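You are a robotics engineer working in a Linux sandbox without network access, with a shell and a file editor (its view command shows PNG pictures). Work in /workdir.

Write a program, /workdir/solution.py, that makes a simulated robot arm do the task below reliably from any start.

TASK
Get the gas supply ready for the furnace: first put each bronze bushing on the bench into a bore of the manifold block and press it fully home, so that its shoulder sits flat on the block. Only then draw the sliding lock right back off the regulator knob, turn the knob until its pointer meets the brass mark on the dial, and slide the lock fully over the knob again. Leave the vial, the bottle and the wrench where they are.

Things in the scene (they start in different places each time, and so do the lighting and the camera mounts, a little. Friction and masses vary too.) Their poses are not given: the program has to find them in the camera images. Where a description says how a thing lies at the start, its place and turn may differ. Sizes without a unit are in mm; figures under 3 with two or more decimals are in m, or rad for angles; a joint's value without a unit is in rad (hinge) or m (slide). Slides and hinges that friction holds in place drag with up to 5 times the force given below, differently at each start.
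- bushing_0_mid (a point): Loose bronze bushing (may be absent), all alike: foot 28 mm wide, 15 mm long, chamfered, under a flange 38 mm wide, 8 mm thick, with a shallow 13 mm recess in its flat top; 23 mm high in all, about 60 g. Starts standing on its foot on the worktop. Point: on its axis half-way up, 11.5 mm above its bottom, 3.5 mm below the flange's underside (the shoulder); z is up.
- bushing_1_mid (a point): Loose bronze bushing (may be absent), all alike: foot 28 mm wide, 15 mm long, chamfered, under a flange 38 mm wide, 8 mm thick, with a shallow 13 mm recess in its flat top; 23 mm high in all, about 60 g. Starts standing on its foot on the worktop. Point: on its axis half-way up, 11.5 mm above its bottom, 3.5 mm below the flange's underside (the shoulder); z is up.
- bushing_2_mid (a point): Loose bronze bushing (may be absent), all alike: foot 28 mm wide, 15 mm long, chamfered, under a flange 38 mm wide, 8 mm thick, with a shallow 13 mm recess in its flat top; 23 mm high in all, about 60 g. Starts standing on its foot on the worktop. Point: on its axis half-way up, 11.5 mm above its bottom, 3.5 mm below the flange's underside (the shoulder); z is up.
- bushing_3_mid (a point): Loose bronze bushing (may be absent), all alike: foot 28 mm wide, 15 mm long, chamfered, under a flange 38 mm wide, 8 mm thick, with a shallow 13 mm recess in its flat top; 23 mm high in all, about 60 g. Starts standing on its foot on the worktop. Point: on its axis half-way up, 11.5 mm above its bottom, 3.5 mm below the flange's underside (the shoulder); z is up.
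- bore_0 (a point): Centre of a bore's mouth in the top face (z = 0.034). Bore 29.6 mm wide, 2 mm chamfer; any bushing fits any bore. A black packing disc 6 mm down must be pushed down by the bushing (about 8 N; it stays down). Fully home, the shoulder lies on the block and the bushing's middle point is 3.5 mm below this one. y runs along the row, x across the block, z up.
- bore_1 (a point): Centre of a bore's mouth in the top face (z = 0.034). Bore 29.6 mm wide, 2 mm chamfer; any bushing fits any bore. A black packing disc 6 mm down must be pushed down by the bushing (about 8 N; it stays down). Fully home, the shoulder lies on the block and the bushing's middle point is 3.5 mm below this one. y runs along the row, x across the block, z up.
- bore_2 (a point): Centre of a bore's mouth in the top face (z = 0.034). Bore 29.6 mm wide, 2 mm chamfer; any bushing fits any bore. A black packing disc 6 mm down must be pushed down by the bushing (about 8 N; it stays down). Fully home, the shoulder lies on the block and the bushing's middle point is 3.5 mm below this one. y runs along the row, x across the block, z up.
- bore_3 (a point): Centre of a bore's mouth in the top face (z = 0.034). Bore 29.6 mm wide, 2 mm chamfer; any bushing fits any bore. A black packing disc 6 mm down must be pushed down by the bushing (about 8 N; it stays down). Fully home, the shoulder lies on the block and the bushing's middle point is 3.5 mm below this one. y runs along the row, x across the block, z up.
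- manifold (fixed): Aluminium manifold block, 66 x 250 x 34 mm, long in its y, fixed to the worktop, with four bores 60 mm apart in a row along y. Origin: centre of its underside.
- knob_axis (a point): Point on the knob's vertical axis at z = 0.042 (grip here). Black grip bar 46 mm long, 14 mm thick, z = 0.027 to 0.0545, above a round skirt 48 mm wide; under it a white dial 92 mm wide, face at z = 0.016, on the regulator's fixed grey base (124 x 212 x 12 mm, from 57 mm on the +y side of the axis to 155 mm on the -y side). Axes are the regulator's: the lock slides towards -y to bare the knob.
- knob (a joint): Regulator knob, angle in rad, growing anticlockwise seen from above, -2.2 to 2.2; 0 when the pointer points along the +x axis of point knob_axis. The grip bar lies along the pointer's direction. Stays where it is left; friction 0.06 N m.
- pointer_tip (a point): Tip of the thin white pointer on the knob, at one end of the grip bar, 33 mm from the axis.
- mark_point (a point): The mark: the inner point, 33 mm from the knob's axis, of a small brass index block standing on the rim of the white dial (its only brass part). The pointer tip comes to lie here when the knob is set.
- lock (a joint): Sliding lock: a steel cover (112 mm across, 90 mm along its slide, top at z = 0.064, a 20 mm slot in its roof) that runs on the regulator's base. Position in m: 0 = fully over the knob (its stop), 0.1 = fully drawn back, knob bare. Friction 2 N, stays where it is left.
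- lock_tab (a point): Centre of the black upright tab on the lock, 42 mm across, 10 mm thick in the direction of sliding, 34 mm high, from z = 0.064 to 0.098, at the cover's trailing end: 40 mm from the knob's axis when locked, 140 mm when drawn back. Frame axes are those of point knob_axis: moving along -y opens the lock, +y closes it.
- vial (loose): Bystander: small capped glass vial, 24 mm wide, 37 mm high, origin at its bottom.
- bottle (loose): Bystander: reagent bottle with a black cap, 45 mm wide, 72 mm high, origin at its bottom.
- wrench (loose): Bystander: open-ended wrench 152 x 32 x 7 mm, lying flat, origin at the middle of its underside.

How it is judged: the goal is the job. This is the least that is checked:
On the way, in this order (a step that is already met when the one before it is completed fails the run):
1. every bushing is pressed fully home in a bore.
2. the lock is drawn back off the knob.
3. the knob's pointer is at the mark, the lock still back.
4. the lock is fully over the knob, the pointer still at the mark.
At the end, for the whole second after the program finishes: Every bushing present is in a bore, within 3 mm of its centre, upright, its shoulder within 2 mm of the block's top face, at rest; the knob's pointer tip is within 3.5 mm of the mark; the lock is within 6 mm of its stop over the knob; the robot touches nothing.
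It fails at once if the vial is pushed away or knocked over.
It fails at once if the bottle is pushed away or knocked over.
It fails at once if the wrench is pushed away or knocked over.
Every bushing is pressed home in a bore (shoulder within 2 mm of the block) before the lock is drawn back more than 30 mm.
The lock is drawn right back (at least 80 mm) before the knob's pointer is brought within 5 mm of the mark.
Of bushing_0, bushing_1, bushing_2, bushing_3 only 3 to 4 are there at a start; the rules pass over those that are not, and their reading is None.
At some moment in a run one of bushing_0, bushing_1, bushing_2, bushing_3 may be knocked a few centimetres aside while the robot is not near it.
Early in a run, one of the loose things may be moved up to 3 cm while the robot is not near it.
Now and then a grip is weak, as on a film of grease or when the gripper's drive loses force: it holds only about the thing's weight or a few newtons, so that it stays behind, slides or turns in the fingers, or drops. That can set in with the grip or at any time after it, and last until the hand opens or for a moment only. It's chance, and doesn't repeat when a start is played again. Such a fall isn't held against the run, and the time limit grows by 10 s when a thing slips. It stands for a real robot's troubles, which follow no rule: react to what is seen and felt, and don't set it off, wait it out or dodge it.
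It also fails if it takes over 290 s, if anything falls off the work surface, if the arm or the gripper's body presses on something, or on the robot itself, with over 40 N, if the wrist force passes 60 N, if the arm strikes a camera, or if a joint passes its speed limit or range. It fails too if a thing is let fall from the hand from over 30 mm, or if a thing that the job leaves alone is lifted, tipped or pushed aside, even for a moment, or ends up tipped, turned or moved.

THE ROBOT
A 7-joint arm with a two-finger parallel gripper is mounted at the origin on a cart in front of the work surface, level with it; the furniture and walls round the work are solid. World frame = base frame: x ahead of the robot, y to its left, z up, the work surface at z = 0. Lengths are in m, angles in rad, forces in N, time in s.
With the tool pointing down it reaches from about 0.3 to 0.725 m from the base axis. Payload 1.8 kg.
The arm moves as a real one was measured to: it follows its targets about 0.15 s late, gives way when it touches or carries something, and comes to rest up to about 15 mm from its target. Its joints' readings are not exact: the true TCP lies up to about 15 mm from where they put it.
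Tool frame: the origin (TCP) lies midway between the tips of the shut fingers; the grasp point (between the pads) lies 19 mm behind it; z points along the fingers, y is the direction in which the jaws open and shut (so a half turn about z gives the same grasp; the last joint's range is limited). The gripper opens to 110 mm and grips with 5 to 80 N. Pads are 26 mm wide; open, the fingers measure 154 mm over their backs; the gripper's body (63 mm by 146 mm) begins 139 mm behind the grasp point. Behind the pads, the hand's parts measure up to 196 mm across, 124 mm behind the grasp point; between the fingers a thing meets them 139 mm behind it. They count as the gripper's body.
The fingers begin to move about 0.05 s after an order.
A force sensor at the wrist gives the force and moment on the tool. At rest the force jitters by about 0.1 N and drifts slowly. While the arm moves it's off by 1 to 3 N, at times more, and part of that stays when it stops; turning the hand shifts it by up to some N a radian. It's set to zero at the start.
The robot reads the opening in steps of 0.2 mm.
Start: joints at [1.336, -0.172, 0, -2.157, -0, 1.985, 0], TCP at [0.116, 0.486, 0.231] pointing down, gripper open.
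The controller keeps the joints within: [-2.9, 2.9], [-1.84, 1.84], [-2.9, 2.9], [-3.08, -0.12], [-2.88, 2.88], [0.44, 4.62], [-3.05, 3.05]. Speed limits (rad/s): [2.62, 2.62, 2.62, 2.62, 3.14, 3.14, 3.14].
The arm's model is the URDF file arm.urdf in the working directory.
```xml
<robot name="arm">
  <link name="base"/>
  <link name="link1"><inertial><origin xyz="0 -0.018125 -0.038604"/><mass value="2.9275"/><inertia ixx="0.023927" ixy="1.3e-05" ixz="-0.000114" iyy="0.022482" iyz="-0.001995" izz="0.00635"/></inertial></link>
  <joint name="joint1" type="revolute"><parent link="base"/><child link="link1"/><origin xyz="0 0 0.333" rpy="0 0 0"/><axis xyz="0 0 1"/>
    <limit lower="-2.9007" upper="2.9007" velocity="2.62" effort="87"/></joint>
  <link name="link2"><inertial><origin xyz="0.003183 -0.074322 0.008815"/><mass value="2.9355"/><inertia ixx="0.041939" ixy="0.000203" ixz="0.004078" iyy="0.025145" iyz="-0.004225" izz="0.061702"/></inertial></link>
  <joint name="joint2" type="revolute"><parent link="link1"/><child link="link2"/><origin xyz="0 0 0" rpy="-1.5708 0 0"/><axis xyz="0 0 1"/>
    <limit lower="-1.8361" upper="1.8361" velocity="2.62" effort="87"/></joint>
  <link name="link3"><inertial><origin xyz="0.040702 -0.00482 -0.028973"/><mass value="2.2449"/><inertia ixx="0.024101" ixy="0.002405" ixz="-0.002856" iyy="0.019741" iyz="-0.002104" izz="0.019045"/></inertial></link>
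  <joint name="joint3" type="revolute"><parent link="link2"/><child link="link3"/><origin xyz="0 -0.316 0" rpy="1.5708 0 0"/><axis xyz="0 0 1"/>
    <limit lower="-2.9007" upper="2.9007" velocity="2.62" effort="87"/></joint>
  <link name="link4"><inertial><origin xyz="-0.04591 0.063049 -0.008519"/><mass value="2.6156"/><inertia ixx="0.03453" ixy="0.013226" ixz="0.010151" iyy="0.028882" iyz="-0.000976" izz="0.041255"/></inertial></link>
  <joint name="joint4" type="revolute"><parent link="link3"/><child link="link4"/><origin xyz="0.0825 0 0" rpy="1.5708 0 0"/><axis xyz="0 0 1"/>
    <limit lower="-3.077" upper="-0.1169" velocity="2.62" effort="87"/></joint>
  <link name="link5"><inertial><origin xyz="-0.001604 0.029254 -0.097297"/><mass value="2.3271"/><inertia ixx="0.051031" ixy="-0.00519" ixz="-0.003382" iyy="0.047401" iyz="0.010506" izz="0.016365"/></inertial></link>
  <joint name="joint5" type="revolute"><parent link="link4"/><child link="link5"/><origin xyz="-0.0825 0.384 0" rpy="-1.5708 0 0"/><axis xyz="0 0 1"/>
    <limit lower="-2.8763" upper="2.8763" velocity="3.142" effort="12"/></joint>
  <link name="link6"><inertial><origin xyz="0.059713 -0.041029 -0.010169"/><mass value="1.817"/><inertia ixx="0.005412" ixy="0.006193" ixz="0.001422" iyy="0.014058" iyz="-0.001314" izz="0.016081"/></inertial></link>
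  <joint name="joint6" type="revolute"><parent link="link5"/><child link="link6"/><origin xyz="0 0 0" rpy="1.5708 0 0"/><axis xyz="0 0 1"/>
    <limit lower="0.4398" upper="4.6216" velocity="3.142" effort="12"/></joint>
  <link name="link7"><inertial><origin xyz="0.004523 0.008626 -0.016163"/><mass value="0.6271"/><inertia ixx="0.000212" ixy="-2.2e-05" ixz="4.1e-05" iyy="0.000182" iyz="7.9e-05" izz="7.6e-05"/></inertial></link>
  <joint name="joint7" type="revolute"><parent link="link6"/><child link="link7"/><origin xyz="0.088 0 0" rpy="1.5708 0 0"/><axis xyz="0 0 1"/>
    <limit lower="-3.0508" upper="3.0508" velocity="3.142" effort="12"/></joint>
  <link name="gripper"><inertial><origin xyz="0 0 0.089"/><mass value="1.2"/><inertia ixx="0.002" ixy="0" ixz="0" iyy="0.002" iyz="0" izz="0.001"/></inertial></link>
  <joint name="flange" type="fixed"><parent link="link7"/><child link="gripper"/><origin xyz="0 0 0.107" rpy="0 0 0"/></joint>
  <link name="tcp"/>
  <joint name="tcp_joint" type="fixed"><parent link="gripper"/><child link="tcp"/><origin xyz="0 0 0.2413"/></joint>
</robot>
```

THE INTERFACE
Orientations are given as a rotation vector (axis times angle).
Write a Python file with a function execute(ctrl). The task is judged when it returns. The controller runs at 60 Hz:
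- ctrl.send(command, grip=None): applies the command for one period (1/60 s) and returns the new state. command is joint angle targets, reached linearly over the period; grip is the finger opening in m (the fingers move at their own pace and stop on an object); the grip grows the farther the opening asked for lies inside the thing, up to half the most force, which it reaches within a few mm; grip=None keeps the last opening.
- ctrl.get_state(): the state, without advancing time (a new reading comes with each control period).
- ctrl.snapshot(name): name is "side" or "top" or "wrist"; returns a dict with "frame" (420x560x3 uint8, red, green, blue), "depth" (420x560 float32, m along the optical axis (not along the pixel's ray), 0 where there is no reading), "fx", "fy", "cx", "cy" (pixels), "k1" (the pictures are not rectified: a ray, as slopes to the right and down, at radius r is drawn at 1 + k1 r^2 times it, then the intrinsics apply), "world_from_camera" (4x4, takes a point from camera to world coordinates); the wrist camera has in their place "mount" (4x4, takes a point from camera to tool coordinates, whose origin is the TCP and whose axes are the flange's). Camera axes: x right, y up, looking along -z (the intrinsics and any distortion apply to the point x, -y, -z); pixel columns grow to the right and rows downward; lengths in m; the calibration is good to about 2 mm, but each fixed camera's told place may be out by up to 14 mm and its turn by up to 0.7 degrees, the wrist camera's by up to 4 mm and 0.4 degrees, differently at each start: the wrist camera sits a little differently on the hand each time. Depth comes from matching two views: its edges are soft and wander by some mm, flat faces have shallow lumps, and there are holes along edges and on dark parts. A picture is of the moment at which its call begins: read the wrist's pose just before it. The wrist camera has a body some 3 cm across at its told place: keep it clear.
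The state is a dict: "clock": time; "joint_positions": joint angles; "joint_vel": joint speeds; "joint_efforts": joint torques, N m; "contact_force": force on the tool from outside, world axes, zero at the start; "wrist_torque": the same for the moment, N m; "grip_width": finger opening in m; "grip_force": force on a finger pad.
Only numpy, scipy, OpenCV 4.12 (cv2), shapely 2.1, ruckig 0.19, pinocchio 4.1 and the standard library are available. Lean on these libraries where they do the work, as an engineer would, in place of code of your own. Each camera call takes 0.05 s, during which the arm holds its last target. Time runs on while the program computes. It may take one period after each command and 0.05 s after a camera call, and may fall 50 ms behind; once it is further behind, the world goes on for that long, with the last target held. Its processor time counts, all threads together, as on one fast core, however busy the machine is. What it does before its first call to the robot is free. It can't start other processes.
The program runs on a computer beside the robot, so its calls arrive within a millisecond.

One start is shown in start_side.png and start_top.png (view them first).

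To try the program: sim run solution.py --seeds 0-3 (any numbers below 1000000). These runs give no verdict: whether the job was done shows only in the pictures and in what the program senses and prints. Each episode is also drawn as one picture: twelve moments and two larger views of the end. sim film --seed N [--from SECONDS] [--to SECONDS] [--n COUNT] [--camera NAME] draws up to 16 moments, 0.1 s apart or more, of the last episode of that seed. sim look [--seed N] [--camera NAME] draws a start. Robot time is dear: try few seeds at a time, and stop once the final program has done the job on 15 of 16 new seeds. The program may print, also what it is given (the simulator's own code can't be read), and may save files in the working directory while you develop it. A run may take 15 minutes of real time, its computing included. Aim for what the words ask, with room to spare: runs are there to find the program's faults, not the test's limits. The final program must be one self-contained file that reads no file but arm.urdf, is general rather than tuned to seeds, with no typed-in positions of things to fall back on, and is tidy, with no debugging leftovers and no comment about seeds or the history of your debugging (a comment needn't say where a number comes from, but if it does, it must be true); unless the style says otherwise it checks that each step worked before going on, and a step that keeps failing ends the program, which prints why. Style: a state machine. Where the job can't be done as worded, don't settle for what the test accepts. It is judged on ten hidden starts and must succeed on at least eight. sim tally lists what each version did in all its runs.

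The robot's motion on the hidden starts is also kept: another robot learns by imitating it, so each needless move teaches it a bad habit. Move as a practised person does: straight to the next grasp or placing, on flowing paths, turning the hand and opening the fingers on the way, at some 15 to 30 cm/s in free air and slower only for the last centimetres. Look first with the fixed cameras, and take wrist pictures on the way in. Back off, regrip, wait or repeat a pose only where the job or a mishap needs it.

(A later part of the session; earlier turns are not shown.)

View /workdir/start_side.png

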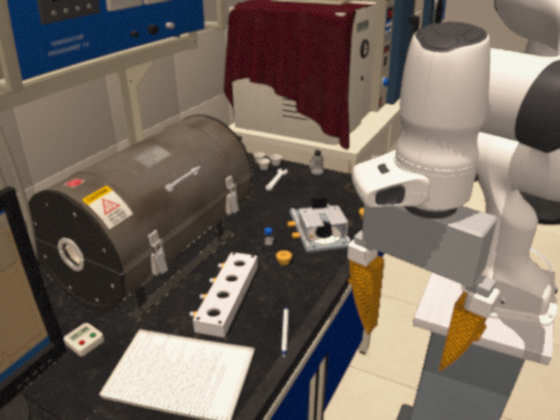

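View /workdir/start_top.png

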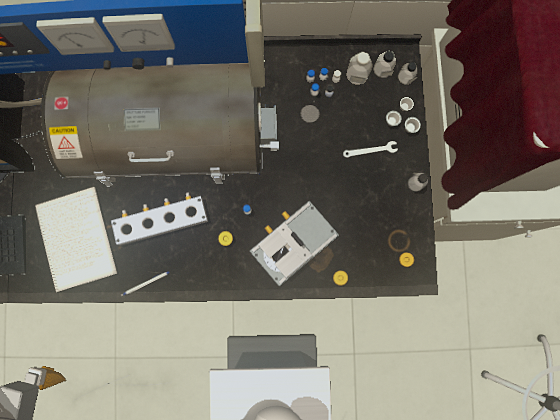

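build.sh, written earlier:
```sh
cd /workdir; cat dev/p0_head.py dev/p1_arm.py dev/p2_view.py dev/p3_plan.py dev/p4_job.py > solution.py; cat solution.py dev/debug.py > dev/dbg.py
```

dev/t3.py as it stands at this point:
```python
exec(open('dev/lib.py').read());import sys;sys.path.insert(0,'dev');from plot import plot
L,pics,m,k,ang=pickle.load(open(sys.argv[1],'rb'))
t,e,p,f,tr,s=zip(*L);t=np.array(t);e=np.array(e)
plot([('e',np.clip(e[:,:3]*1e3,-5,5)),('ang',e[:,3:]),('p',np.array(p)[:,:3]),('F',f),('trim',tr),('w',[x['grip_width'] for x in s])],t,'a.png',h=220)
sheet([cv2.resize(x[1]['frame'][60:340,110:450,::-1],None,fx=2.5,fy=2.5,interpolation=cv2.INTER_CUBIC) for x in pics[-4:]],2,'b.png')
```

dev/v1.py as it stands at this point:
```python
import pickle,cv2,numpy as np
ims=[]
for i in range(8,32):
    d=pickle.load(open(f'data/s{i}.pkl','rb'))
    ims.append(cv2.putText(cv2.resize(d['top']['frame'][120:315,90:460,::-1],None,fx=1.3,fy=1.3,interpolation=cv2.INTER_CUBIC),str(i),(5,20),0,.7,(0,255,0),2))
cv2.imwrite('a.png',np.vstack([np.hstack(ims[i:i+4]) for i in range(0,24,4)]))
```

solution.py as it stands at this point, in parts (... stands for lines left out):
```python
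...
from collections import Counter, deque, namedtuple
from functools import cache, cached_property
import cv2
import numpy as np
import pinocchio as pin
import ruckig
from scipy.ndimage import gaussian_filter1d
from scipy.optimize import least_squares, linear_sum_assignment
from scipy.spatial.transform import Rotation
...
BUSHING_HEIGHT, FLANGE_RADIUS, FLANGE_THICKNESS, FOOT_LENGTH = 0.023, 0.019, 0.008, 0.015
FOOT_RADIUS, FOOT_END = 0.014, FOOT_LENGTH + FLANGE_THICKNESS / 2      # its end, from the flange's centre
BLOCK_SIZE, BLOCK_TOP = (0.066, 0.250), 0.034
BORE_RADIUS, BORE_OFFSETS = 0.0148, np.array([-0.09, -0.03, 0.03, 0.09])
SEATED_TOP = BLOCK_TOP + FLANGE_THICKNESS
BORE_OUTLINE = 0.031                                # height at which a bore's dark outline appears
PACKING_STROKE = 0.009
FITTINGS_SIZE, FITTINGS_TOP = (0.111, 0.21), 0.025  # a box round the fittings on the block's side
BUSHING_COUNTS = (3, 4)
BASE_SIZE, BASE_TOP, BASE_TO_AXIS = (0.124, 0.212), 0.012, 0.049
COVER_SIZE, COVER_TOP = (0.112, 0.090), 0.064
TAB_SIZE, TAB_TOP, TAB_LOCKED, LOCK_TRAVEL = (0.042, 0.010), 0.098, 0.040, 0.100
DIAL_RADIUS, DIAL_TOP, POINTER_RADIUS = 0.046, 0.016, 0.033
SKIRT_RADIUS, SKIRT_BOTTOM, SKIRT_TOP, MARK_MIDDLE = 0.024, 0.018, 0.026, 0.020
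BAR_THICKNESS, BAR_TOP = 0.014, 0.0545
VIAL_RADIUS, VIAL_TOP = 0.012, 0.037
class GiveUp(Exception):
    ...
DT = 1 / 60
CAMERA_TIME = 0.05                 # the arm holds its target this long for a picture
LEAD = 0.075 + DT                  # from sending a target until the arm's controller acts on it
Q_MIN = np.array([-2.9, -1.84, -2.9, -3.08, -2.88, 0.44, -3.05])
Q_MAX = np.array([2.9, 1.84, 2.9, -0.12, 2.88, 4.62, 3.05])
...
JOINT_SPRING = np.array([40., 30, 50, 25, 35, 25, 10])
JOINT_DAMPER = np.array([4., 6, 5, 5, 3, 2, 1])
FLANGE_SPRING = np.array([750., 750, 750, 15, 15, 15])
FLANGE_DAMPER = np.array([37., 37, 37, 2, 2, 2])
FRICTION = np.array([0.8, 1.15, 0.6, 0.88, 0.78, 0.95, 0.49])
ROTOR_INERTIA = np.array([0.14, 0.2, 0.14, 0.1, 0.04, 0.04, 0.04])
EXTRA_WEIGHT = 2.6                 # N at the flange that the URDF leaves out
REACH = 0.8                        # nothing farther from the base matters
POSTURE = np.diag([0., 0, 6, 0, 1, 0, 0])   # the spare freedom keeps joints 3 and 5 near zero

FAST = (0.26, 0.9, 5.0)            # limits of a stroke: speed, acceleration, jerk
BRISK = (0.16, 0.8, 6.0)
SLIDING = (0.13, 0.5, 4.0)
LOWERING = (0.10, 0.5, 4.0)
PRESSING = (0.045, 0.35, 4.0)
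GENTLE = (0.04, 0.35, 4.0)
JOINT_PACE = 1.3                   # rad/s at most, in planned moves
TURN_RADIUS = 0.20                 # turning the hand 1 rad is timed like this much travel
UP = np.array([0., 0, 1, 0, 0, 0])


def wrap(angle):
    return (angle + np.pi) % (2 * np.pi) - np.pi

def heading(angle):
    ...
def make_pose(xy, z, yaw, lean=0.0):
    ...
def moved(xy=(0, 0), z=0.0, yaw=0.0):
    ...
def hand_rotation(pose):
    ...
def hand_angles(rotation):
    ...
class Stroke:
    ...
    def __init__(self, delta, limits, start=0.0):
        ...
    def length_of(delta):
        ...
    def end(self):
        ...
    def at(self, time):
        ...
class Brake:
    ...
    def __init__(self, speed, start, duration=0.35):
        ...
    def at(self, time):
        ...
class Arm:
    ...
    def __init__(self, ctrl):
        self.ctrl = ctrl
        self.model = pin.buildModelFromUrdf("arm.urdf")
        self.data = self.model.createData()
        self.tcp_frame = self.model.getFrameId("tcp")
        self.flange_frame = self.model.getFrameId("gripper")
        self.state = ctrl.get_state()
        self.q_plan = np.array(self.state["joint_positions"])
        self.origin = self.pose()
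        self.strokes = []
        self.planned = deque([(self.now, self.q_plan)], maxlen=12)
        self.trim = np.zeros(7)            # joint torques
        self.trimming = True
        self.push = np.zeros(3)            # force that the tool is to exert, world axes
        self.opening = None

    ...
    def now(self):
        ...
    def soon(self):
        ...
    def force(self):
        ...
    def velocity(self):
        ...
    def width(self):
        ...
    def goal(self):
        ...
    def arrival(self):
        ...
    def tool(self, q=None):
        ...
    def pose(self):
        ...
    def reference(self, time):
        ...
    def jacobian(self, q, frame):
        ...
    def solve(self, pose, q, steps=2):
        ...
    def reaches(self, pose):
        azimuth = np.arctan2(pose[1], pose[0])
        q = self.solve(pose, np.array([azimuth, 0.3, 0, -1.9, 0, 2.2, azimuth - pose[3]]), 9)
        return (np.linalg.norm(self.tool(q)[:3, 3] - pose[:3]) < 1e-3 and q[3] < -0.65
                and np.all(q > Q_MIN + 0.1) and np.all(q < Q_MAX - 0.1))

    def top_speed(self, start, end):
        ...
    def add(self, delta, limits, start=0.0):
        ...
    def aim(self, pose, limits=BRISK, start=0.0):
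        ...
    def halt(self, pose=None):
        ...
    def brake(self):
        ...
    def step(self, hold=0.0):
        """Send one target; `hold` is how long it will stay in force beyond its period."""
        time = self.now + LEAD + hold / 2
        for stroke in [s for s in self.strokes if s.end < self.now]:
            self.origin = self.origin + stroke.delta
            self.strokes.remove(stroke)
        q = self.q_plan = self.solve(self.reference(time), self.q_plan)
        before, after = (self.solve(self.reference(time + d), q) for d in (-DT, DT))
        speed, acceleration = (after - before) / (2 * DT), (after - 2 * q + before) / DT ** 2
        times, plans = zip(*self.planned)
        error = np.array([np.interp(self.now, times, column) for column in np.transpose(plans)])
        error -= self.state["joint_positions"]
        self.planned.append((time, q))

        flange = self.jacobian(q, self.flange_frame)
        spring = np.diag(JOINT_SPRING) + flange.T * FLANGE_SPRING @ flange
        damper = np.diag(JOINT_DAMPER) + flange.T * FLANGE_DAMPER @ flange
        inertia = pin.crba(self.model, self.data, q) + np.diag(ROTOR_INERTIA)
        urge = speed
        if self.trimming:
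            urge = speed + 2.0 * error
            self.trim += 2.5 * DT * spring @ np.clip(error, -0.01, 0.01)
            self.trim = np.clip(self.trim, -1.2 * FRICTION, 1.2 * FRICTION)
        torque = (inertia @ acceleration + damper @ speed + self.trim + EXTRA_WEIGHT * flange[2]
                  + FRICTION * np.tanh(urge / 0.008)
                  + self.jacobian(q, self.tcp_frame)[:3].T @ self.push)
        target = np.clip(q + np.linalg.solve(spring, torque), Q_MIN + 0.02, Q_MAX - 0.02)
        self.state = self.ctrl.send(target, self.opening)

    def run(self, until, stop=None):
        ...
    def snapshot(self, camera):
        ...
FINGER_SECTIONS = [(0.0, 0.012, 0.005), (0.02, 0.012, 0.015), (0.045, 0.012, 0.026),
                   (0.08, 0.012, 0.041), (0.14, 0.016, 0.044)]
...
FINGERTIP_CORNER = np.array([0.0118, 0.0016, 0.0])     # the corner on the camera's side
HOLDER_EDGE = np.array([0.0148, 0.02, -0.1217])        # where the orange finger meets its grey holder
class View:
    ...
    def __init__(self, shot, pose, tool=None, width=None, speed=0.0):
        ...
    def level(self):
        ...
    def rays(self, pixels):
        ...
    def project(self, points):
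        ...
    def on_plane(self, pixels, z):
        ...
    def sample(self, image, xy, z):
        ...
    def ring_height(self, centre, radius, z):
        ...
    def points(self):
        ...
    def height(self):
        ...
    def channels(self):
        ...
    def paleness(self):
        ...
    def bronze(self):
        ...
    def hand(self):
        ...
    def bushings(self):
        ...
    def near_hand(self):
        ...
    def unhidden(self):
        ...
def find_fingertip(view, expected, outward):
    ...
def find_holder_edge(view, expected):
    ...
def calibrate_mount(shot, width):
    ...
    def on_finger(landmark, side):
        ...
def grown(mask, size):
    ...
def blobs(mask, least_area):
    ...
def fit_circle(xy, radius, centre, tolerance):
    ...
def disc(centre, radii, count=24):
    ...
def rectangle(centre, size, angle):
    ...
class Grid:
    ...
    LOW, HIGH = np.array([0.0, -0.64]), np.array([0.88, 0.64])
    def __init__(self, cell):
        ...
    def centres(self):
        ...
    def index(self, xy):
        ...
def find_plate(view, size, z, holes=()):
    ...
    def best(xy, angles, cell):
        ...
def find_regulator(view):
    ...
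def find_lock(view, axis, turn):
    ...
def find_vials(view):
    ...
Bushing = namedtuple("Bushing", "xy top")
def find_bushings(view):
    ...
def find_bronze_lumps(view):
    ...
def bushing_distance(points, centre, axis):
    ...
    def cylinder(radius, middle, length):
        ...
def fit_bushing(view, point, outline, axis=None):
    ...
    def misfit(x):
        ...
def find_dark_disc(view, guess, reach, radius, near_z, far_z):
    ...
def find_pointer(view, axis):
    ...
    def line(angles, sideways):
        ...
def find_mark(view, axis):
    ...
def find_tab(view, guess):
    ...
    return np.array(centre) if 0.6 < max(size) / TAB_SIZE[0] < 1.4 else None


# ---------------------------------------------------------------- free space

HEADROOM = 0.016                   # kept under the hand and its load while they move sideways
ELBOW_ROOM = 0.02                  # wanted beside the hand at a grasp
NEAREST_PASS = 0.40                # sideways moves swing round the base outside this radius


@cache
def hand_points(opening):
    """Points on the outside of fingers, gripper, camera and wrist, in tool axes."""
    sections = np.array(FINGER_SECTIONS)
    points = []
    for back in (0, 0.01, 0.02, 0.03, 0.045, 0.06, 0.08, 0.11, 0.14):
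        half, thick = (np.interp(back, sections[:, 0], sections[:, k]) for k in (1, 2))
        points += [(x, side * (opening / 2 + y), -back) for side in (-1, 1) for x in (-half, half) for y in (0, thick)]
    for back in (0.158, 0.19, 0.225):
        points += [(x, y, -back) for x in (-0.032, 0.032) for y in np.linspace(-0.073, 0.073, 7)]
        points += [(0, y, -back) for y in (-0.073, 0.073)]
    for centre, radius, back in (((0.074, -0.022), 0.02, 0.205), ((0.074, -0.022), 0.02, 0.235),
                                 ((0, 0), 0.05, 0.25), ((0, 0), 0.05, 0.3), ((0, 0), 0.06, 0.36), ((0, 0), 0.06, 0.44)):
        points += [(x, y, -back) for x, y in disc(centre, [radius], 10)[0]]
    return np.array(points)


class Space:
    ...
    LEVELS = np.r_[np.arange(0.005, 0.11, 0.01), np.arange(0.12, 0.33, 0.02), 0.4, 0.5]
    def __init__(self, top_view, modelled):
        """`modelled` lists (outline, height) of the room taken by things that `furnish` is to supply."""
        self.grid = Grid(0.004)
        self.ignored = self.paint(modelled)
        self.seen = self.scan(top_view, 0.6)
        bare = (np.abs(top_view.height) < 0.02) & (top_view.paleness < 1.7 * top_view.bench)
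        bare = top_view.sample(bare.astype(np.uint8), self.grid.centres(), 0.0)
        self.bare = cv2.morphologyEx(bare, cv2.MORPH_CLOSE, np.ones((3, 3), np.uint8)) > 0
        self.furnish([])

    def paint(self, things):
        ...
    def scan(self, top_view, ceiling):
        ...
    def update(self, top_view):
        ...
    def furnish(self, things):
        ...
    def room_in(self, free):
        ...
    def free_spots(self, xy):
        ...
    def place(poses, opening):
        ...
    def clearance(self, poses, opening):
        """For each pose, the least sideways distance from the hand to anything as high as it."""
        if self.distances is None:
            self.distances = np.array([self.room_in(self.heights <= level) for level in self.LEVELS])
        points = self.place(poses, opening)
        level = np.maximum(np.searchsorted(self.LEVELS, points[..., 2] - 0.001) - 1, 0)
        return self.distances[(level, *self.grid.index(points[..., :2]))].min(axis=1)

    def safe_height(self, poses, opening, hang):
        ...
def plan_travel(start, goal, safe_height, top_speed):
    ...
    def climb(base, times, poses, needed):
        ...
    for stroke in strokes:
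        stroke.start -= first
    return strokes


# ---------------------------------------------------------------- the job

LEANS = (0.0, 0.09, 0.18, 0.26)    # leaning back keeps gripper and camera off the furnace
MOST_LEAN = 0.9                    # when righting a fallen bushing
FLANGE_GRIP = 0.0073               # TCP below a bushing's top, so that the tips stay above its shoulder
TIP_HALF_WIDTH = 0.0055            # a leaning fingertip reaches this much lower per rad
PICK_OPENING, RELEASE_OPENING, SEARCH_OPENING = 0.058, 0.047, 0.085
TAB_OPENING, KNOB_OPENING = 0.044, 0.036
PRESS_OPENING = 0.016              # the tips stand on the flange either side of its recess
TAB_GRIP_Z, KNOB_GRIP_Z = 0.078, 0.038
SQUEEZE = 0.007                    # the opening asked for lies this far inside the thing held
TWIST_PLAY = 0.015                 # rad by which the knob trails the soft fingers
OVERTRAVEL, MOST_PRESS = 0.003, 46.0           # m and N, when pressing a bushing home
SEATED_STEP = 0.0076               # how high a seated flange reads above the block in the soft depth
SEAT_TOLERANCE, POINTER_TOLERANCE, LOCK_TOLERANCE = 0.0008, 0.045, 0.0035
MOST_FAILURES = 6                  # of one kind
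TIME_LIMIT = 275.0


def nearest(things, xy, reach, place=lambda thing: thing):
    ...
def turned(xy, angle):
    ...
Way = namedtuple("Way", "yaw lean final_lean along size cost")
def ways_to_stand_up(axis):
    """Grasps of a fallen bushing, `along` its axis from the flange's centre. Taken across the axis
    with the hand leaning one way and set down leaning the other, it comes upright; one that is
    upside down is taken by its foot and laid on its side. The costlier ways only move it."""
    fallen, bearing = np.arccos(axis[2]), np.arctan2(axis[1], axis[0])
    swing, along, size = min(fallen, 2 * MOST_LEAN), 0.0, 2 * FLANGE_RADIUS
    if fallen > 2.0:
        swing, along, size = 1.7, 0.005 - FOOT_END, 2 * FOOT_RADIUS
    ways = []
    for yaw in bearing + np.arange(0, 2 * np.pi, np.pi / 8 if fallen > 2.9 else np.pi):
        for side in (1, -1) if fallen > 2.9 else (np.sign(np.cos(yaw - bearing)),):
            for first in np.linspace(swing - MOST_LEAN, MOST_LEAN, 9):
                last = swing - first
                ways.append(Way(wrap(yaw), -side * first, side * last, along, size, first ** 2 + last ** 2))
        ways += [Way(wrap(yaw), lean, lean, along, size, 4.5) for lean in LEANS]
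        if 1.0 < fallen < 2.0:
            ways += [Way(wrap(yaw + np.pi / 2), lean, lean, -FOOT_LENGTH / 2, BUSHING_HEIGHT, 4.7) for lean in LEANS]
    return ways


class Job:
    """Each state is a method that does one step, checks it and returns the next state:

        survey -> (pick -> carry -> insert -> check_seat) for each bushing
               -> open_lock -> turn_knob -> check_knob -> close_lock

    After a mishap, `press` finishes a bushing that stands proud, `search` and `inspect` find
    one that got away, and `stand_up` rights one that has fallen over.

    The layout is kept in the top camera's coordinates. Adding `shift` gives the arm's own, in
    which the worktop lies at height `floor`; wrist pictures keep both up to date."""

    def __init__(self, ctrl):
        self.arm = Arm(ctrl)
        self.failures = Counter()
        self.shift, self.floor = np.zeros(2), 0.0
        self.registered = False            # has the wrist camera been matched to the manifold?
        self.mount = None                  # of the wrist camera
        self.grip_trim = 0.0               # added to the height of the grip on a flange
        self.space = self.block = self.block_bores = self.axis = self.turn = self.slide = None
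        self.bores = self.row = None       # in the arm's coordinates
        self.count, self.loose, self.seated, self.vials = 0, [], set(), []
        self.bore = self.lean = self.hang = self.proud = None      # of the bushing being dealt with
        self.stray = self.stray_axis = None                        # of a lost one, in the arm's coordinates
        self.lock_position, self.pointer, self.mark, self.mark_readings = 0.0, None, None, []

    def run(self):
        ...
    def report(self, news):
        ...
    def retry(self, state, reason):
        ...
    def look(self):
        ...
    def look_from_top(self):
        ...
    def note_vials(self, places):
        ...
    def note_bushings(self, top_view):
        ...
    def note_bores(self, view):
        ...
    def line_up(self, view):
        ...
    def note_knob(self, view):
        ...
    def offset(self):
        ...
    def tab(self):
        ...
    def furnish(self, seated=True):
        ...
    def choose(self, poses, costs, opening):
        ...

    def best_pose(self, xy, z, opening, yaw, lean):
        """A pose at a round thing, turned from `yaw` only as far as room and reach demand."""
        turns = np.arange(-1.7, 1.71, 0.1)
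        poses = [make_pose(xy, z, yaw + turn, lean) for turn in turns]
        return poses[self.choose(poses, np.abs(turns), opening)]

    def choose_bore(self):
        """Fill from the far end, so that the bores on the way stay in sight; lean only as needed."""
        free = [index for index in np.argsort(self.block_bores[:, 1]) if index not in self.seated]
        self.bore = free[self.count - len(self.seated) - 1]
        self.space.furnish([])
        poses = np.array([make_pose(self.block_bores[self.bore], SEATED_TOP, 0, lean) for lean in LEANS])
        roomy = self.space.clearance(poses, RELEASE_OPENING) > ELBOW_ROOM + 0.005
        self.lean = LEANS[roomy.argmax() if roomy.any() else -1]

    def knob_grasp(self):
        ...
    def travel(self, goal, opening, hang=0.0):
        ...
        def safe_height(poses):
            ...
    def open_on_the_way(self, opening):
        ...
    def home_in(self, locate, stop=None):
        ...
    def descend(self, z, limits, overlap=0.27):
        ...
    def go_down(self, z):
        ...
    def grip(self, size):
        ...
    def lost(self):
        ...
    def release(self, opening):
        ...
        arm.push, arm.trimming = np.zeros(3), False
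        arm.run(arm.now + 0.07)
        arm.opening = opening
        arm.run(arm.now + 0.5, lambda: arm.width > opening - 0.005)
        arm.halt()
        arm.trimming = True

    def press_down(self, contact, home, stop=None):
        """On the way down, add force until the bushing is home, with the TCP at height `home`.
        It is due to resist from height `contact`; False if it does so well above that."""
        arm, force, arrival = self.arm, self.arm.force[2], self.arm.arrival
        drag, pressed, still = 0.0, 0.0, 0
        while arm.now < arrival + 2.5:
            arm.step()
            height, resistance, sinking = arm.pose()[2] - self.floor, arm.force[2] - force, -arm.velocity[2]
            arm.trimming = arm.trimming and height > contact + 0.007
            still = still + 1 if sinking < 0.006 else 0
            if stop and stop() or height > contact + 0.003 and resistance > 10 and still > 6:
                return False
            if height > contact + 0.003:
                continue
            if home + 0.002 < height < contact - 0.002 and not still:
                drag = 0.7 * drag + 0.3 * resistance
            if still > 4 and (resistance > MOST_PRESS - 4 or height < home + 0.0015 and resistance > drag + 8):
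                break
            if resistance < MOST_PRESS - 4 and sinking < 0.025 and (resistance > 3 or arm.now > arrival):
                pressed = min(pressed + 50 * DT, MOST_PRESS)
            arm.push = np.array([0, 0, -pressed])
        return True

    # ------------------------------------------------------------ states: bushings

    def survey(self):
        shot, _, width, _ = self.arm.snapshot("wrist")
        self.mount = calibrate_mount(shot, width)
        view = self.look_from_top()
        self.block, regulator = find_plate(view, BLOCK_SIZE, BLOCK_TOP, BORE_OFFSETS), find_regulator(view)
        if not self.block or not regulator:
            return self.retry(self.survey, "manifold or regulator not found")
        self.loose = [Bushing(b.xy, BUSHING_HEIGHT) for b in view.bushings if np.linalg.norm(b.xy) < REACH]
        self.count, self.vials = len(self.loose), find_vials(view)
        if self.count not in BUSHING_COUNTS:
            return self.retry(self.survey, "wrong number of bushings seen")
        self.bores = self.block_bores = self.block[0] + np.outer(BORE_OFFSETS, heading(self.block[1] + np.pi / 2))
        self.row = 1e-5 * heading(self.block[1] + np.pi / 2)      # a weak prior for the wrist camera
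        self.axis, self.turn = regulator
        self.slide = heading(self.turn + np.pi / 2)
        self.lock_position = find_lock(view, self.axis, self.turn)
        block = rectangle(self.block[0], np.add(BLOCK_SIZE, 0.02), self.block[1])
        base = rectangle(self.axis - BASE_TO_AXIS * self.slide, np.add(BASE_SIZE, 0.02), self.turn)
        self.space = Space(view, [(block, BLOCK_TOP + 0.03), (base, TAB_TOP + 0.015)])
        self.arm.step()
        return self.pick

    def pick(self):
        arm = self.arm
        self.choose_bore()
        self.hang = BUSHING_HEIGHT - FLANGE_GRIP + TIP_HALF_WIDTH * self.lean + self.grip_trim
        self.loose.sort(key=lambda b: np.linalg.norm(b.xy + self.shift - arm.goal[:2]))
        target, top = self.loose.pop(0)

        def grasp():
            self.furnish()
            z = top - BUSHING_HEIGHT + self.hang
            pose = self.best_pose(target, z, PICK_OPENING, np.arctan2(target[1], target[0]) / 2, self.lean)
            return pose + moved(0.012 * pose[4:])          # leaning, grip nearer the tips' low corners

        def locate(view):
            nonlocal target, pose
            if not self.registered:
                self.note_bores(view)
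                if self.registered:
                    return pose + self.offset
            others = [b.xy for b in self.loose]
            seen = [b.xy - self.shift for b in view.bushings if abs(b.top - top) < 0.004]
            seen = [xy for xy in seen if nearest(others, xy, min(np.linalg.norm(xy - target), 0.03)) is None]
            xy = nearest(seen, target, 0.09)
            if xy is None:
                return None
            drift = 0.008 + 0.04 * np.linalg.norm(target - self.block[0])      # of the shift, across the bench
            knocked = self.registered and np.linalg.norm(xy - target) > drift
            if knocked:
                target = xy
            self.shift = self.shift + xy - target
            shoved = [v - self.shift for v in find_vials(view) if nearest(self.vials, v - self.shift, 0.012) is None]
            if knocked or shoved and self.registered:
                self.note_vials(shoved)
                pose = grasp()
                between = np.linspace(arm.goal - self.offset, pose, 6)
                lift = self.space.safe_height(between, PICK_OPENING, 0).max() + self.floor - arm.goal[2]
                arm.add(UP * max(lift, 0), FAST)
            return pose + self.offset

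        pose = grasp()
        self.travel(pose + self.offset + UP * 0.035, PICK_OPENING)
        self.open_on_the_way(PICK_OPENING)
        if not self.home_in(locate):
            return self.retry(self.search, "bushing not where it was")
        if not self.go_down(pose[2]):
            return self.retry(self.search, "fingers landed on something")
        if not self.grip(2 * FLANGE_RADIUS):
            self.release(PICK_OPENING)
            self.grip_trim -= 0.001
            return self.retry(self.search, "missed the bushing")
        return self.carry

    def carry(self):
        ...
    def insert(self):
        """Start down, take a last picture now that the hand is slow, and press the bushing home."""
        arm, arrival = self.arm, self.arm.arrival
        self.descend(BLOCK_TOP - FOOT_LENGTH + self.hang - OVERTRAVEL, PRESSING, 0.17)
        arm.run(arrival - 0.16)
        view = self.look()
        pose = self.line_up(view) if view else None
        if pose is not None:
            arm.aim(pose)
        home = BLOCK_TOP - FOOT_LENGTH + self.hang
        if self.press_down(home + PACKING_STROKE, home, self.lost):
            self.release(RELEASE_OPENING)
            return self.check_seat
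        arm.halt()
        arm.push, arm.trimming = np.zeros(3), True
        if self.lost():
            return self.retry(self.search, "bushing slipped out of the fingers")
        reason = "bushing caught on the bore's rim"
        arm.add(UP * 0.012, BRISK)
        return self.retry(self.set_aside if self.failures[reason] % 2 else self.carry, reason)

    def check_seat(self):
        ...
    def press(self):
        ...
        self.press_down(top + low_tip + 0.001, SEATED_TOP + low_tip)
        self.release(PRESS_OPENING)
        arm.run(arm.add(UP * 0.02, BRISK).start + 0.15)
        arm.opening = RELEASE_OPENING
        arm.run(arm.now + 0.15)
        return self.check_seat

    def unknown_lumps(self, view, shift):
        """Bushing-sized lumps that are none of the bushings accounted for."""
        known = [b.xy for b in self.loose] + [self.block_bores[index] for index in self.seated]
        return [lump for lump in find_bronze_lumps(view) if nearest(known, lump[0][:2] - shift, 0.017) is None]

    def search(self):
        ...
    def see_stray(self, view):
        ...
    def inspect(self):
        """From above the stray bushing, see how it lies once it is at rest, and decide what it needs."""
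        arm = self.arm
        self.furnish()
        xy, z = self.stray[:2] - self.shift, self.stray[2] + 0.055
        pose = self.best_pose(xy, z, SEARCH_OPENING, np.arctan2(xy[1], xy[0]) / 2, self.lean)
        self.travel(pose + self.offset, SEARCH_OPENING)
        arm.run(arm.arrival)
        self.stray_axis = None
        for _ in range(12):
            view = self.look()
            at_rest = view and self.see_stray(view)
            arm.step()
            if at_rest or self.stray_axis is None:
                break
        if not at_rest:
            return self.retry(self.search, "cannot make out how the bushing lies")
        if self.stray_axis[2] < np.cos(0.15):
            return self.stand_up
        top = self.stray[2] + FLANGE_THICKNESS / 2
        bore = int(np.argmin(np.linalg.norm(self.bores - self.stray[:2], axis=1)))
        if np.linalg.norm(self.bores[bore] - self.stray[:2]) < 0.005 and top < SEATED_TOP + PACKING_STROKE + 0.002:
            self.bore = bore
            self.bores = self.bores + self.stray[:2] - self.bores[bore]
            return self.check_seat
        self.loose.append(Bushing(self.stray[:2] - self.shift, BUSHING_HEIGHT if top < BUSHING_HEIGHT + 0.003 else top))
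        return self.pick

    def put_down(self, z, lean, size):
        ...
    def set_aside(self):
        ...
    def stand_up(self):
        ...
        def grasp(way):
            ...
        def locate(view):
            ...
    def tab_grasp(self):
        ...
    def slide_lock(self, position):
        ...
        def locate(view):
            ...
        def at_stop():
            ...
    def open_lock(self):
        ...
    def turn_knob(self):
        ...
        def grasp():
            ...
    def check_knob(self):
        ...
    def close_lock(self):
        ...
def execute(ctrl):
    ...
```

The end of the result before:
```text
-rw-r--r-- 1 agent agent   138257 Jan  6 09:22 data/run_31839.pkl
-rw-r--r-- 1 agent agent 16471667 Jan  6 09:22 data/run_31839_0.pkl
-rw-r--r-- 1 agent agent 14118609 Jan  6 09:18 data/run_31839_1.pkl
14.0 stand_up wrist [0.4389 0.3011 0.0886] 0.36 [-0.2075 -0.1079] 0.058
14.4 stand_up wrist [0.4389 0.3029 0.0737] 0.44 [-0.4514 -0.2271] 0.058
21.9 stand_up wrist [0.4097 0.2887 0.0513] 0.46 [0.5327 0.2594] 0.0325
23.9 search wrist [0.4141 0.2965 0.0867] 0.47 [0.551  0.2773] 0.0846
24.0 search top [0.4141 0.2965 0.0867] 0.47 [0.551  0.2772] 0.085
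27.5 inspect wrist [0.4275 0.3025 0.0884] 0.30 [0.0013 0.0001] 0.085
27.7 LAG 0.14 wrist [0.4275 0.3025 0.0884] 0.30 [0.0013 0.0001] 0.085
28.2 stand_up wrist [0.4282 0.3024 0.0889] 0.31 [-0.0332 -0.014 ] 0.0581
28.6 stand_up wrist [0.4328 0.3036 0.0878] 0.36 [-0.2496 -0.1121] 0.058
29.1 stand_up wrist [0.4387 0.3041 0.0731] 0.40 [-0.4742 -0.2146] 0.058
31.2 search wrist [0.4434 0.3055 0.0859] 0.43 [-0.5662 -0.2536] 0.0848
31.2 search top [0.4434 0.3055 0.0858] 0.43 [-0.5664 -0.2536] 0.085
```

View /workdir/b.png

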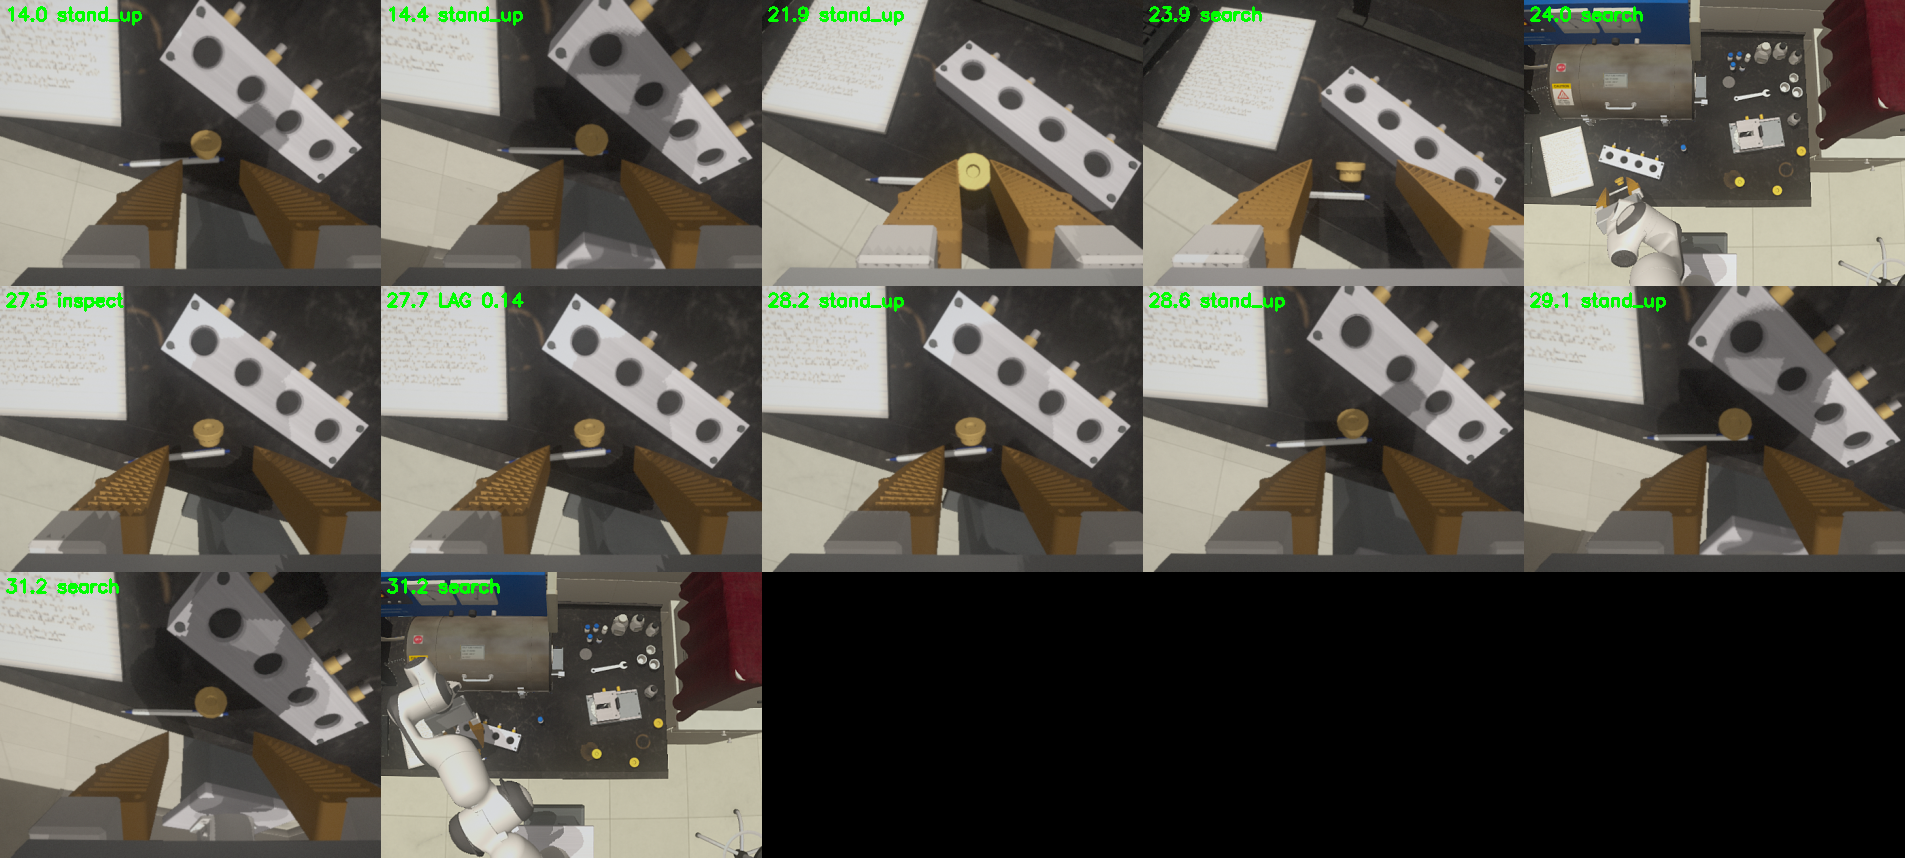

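```bash
cd /workdir && python3 - <<'E'
exec(open('dev/ed.py').read())
edit('p3_plan','''        points += [(x, y, -back) for x, y in disc(centre, [radius], 10)[0]]
''','''        points += [(x, y, -back) for x, y in disc(centre, [radius], 10)[0]]
    points += [(x, y, -back) for x, y in WRIST_LUG for back in (0.245, 0.285)]
''','''NEAREST_PASS = 0.40 ''','''LEAST_ROOM = 0.014                 # with less than this, the hand leans to gain room
NEAREST_PASS = 0.40 ''','''outside this radius
''','''outside this radius
# Outline, in tool axes, of the lug that sticks out of the arm's last link.
WRIST_LUG = [(0.064, 0.012), (0.084, 0.036), (0.078, 0.054), (0.066, 0.066),
             (0.054, 0.078), (0.036, 0.084), (0.012, 0.064)]
''','''        """For each pose, the least sideways distance from the hand to anything as high as it."""''',
'''        """For each pose, the least sideways distance from the hand to anything as high as it;
        negative where they overlap."""''',
'''np.array([self.room_in(self.heights <= level) for level in self.LEVELS])
''','''np.array([self.room_in(self.heights <= level) - self.room_in(self.heights > level)
                                       for level in self.LEVELS])
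''')
between('p3_plan','        bare = (np.abs','        self.furnish([])','''        centres = self.grid.centres()
        flat = top_view.sample((np.abs(top_view.height) < 0.02).astype(np.uint8), centres, 0.0)
        pale = top_view.sample(grown(top_view.paleness > 1.9 * top_view.bench, 3).astype(np.uint8), centres, 0.0)
        self.bare = (cv2.morphologyEx(flat, cv2.MORPH_CLOSE, np.ones((3, 3), np.uint8)) > 0) & (pale == 0)
''')
edit('p1_arm','''        return (np.linalg.norm(self.tool(q)[:3, 3] - pose[:3]) < 1e-3 and q[3] < -0.65
''','''        bent = q[3] < -0.65 and q[5] < 2.9         # elbow and wrist are singular when straight
        return (np.linalg.norm(self.tool(q)[:3, 3] - pose[:3]) < 1e-3 and bent
''','''        self.planned.append((time, q))
''','''        self.planned.append((time, q))
''','''        self.state = self.ctrl.send(target, self.opening)
''','''        change, most = target - self.target, TOP_PACE * max(time - times[-1], DT)
        self.target = self.target + change * most / max(np.abs(change).max(), most)
        self.state = self.ctrl.send(self.target, self.opening)
''','''        self.q_plan = np.array(''','''        self.q_plan = self.target = np.array(''',
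'''JOINT_PACE = 1.3                   # rad/s at most, in planned moves
''','''JOINT_PACE, TOP_PACE = 1.3, 1.9    # rad/s at most, in planned moves and in the targets sent
''')
edit('p4_job','''LEANS = (0.0, 0.09, 0.18, 0.26)    # leaning back keeps gripper and camera off the furnace
''','''LEANS = (0.0, 0.09, 0.18, 0.26)    # leaning back keeps gripper and camera off tall things
''','''    def choose_bore(self):''','''    def roomy_pose(self, xy, z, opening):
        """A pose at a bushing on the bench, and its lean: the bore's, or more where room is short."""
        options = []
        for lean in (*LEANS[LEANS.index(self.bore_lean):], STEEP_LEAN):
            pose = self.best_pose(xy, z + TIP_HALF_WIDTH * lean, opening, np.arctan2(xy[1], xy[0]) / 2, lean)
            room = self.space.clearance(pose[None], opening)[0]
            options.append((min(room, LEAST_ROOM) - 0.025 * lean, pose, lean))
            if room >= LEAST_ROOM:
                break
        return max(options, key=lambda option: option[0])[1:]

    def choose_bore(self):''','''        self.lean = LEANS[roomy''','''        self.bore_lean = LEANS[roomy''',
'''MOST_LEAN = 0.9 ''','''STEEP_LEAN = 0.33                  # for a bushing that stands in a corner
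MOST_LEAN = 0.9 ''',
'''        self.bore = self.lean = self.hang = self.proud = None      # of the bushing being dealt with
''','''        self.bore = self.bore_lean = None                          # the one being filled
        self.lean = self.hang = self.proud = None                  # of the bushing being dealt with
''','''        self.hang = BUSHING_HEIGHT - FLANGE_GRIP + TIP_HALF_WIDTH * self.lean + self.grip_trim
''','','''            z = top - BUSHING_HEIGHT + self.hang
            pose = self.best_pose(target, z, PICK_OPENING, np.arctan2(target[1], target[0]) / 2, self.lean)
''','''            pose, self.lean = self.roomy_pose(target, top - FLANGE_GRIP + self.grip_trim, PICK_OPENING)
            self.hang = pose[2] - top + BUSHING_HEIGHT
''','''        xy, z = self.stray[:2] - self.shift, self.stray[2] + 0.055
        pose = self.best_pose(xy, z, SEARCH_OPENING, np.arctan2(xy[1], xy[0]) / 2, self.lean)
''','''        pose, _ = self.roomy_pose(self.stray[:2] - self.shift, self.stray[2] + 0.055, SEARCH_OPENING)
''','''self.row = 1e-5 * heading(self.block[1] + np.pi / 2)      # a weak prior for the wrist camera''','''self.row = 1.5e-4 * heading(self.block[1] + np.pi / 2)     # counts like a blurred wrist picture''',
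'''        arm.add(UP * 0.012, BRISK)
        return self.retry(self.set_aside if self.failures[reason] % 2 else self.carry, reason)
''','''        arm.add(UP * 0.012, BRISK)
        return self.retry(self.set_aside if self.failures[reason] % 2 else self.sight_bore, reason)
''','''    def unknown_lumps(''','''    def sight_bore(self):
        """Draw the held bushing back until it no longer hides its bore, and measure that afresh."""
        arm = self.arm
        self.travel(arm.goal + moved(-0.035 * heading(arm.goal[3])), 2 * FLANGE_RADIUS, self.hang)
        arm.run(arm.arrival - 0.1)
        view = self.look()
        if view:
            self.note_bores(view)
        return self.carry

    def unknown_lumps(''','''    After a mishap, `press` finishes a bushing that stands proud, `search` and `inspect` find
    one that got away, and `stand_up` rights one that has fallen over.''','''    After a mishap, `sight_bore` and `set_aside` deal with a bushing that will not go in, `press`
    finishes one that stands proud, `search` and `inspect` find one that got away, and `stand_up`
    rights one that has fallen over.''',
'''OVERTRAVEL, MOST_PRESS''','''CHAMFER_PUSH = 4.0                 # N, sideways, to help a bushing down the bore's chamfer
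OVERTRAVEL, MOST_PRESS''')
between('p4_job','    def press_down(','            if home + 0.002','''    def press_down(self, contact, home, stop=None):
        """On the way down, add force until the bushing is home, with the TCP at height `home`.
        It is due to resist from height `contact`. Higher up it is on the rim: the hand then goes
        the way that the chamfer pushes it. False if it stays stuck there."""
        arm, force, arrival = self.arm, self.arm.force, self.arm.arrival
        drag, pressed, still = 0.0, 0.0, 0
        while arm.now < arrival + 2.5:
            arm.step()
            height, sinking = arm.pose()[2] - self.floor, -arm.velocity[2]
            sideways, resistance = (arm.force - force)[:2], (arm.force - force)[2]
            arm.trimming = arm.trimming and height > contact + 0.007
            still = still + 1 if sinking < 0.006 else 0
            if stop and stop():
                return False
            if height > contact + 0.003:
                if resistance > 5 and np.linalg.norm(sideways) > 0.25 * resistance and not arm.push.any():
                    arm.push = np.r_[CHAMFER_PUSH * sideways / np.linalg.norm(sideways), 0]
                if resistance > 10 and still > (18 if arm.push.any() else 6):
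                    return False
                continue
''')
E
sh dev/build.sh; cat > dev/t_room.py <<'E'
exec(open('dev/lib.py').read());import sys,time
class C:
    def __init__(s,d):s.d=d
    def get_state(s):return s.d['state']
    def send(s,*a):return s.d['state']
    def snapshot(s,n):return s.d[n]
ims=[]
for i in list(range(32))+[100]:
    if i<32:d=pickle.load(open(f'data/s{i}.pkl','rb'))
    else:
        pics=load('31839')[1];d=dict(d,top=pics[1][3][0],wrist=pics[0][3][0])
    j=Job(C(d));j.survey();j.choose_bore();j.bore_lean=0.;out=[]
    for b in list(j.loose):
        j.loose=[x for x in j.loose if x is not b];j.furnish();t=time.time();p,l=j.roomy_pose(b.xy,.0157,PICK_OPENING);t=time.time()-t
        c=j.space.clearance(p[None],PICK_OPENING)[0]
        if l or c<.018 or b.xy[1]<-.36 and b.xy[0]>.5:out.append('(%.2f %.2f y%.1f l%.2f c%.0f h%.0f %.0fms)'%(*b.xy,p[3],l,c*1e3,j.space.safe_height(p[None],PICK_OPENING,0)[0]*1e3,t*1e3))
        j.loose.append(b)
    j.space.furnish([]);cl=[]
    for lp in(0,.1):
        j.lock_position=lp;cl.append('%.0f%s'%(1e3*j.space.clearance(j.tab_grasp()[None],TAB_OPENING)[0],'' if j.arm.reaches(j.tab_grasp()) else '!'))
    print(i,'tab',cl,[''.join('ny'[int(j.arm.reaches(make_pose(b,.035,0,l)))] for b in j.block_bores) for l in(.26,.33)],*out)
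    j.furnish();im=np.dstack([j.space.bare*120]*3).astype(np.uint8)
    for s in j.space.free_spots(j.block_bores[3])[:8]:im[j.space.grid.index(s)]=(0,255,0)
    ims.append(cv2.resize(im[::-1,::-1][30:150],None,fx=1.5,fy=1.5,interpolation=0))
sheet(ims[-16:],4)
a=j.arm
for l in(.3,.45,.6):
  p=make_pose((.41,.289),.03,.46,l);print(l,a.solve(p,np.array([.6,.3,0,-1.9,0,2.2,.1]),9),a.reaches(p))
E
python3 dev/t_room.py
```

View /workdir/a.png

```text
0 tab ['149', '81'] ['yyyy', 'nyyy']
1 tab ['65', '165'] ['yyyy', 'nnyy']
2 tab ['106', '129'] ['yyyy', 'nyyy']
3 tab ['42', '141'] ['yyyy', 'nnyy'] (0.60 -0.37 y1.0 l0.00 c20 h16 14ms)
4 tab ['169', '129'] ['yyyy', 'nnyy'] (0.59 -0.39 y-0.9 l0.18 c20 h18 15ms)
5 tab ['188', '161'] ['yyyy', 'nyyy']
6 tab ['53', '97'] ['yyyy', 'nyyy']
7 tab ['114', '110'] ['yyyy', 'nyyy']
8 tab ['181', '120'] ['yyyy', 'yyyy'] (0.60 -0.39 y1.4 l0.00 c16 h17 14ms)
9 tab ['78', '149'] ['yyyy', 'yyyy']
10 tab ['155', '82'] ['yyyy', 'nyyy']
11 tab ['163', '196'] ['yyyy', 'nyyy']
12 tab ['97', '120'] ['yyyy', 'nnyy']
13 tab ['134', '160'] ['yyyy', 'nyyy']
14 tab ['110', '139'] ['yyyy', 'nyyy']
15 tab ['111', '92'] ['yyyy', 'nnyy'] (0.53 -0.38 y-0.3 l0.00 c22 h16 14ms)
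16 tab ['41', '139'] ['yyyy', 'nnyy']
17 tab ['48', '150'] ['nyyy', 'nnyy']
18 tab ['133', '86'] ['yyyy', 'nnyy']
19 tab ['131', '54'] ['yyyy', 'yyyy']
20 tab ['119', '153'] ['yyyy', 'yyyy'] (0.55 -0.39 y-0.4 l0.09 c20 h17 14ms)
21 tab ['137', '68'] ['yyyy', 'nnyy']
22 tab ['179', '114'] ['yyyy', 'nyyy']
23 tab ['135', '195'] ['yyyy', 'nyyy']
24 tab ['92', '142'] ['yyyy', 'nnyy']
25 tab ['133', '99'] ['nnyy', 'nnnn']
26 tab ['90', '140'] ['yyyy', 'nyyy']
27 tab ['133', '72'] ['yyyy', 'nyyy']
28 tab ['100', '131'] ['yyyy', 'nnyy']
29 tab ['154', '58'] ['yyyy', 'yyyy']
30 tab ['49', '146'] ['yyyy', 'nyyy']
31 tab ['149', '50'] ['yyyy', 'nnny']
100 tab ['131', '39'] ['yyyy', 'nnyy'] (0.55 -0.44 y-0.6 l0.26 c20 h19 17ms)
0.3 [ 0.5936 -0.0125  0.0024 -2.7098 -0.2673  2.9894  0.3944] False
0.45 [-0.7018 -0.0979  1.3582 -2.8844 -0.1051  3.2845  0.3227] False
0.6 [ 0.8336  0.1    -0.016  -2.9204  0.4326  3.6291 -0.0873] False
```

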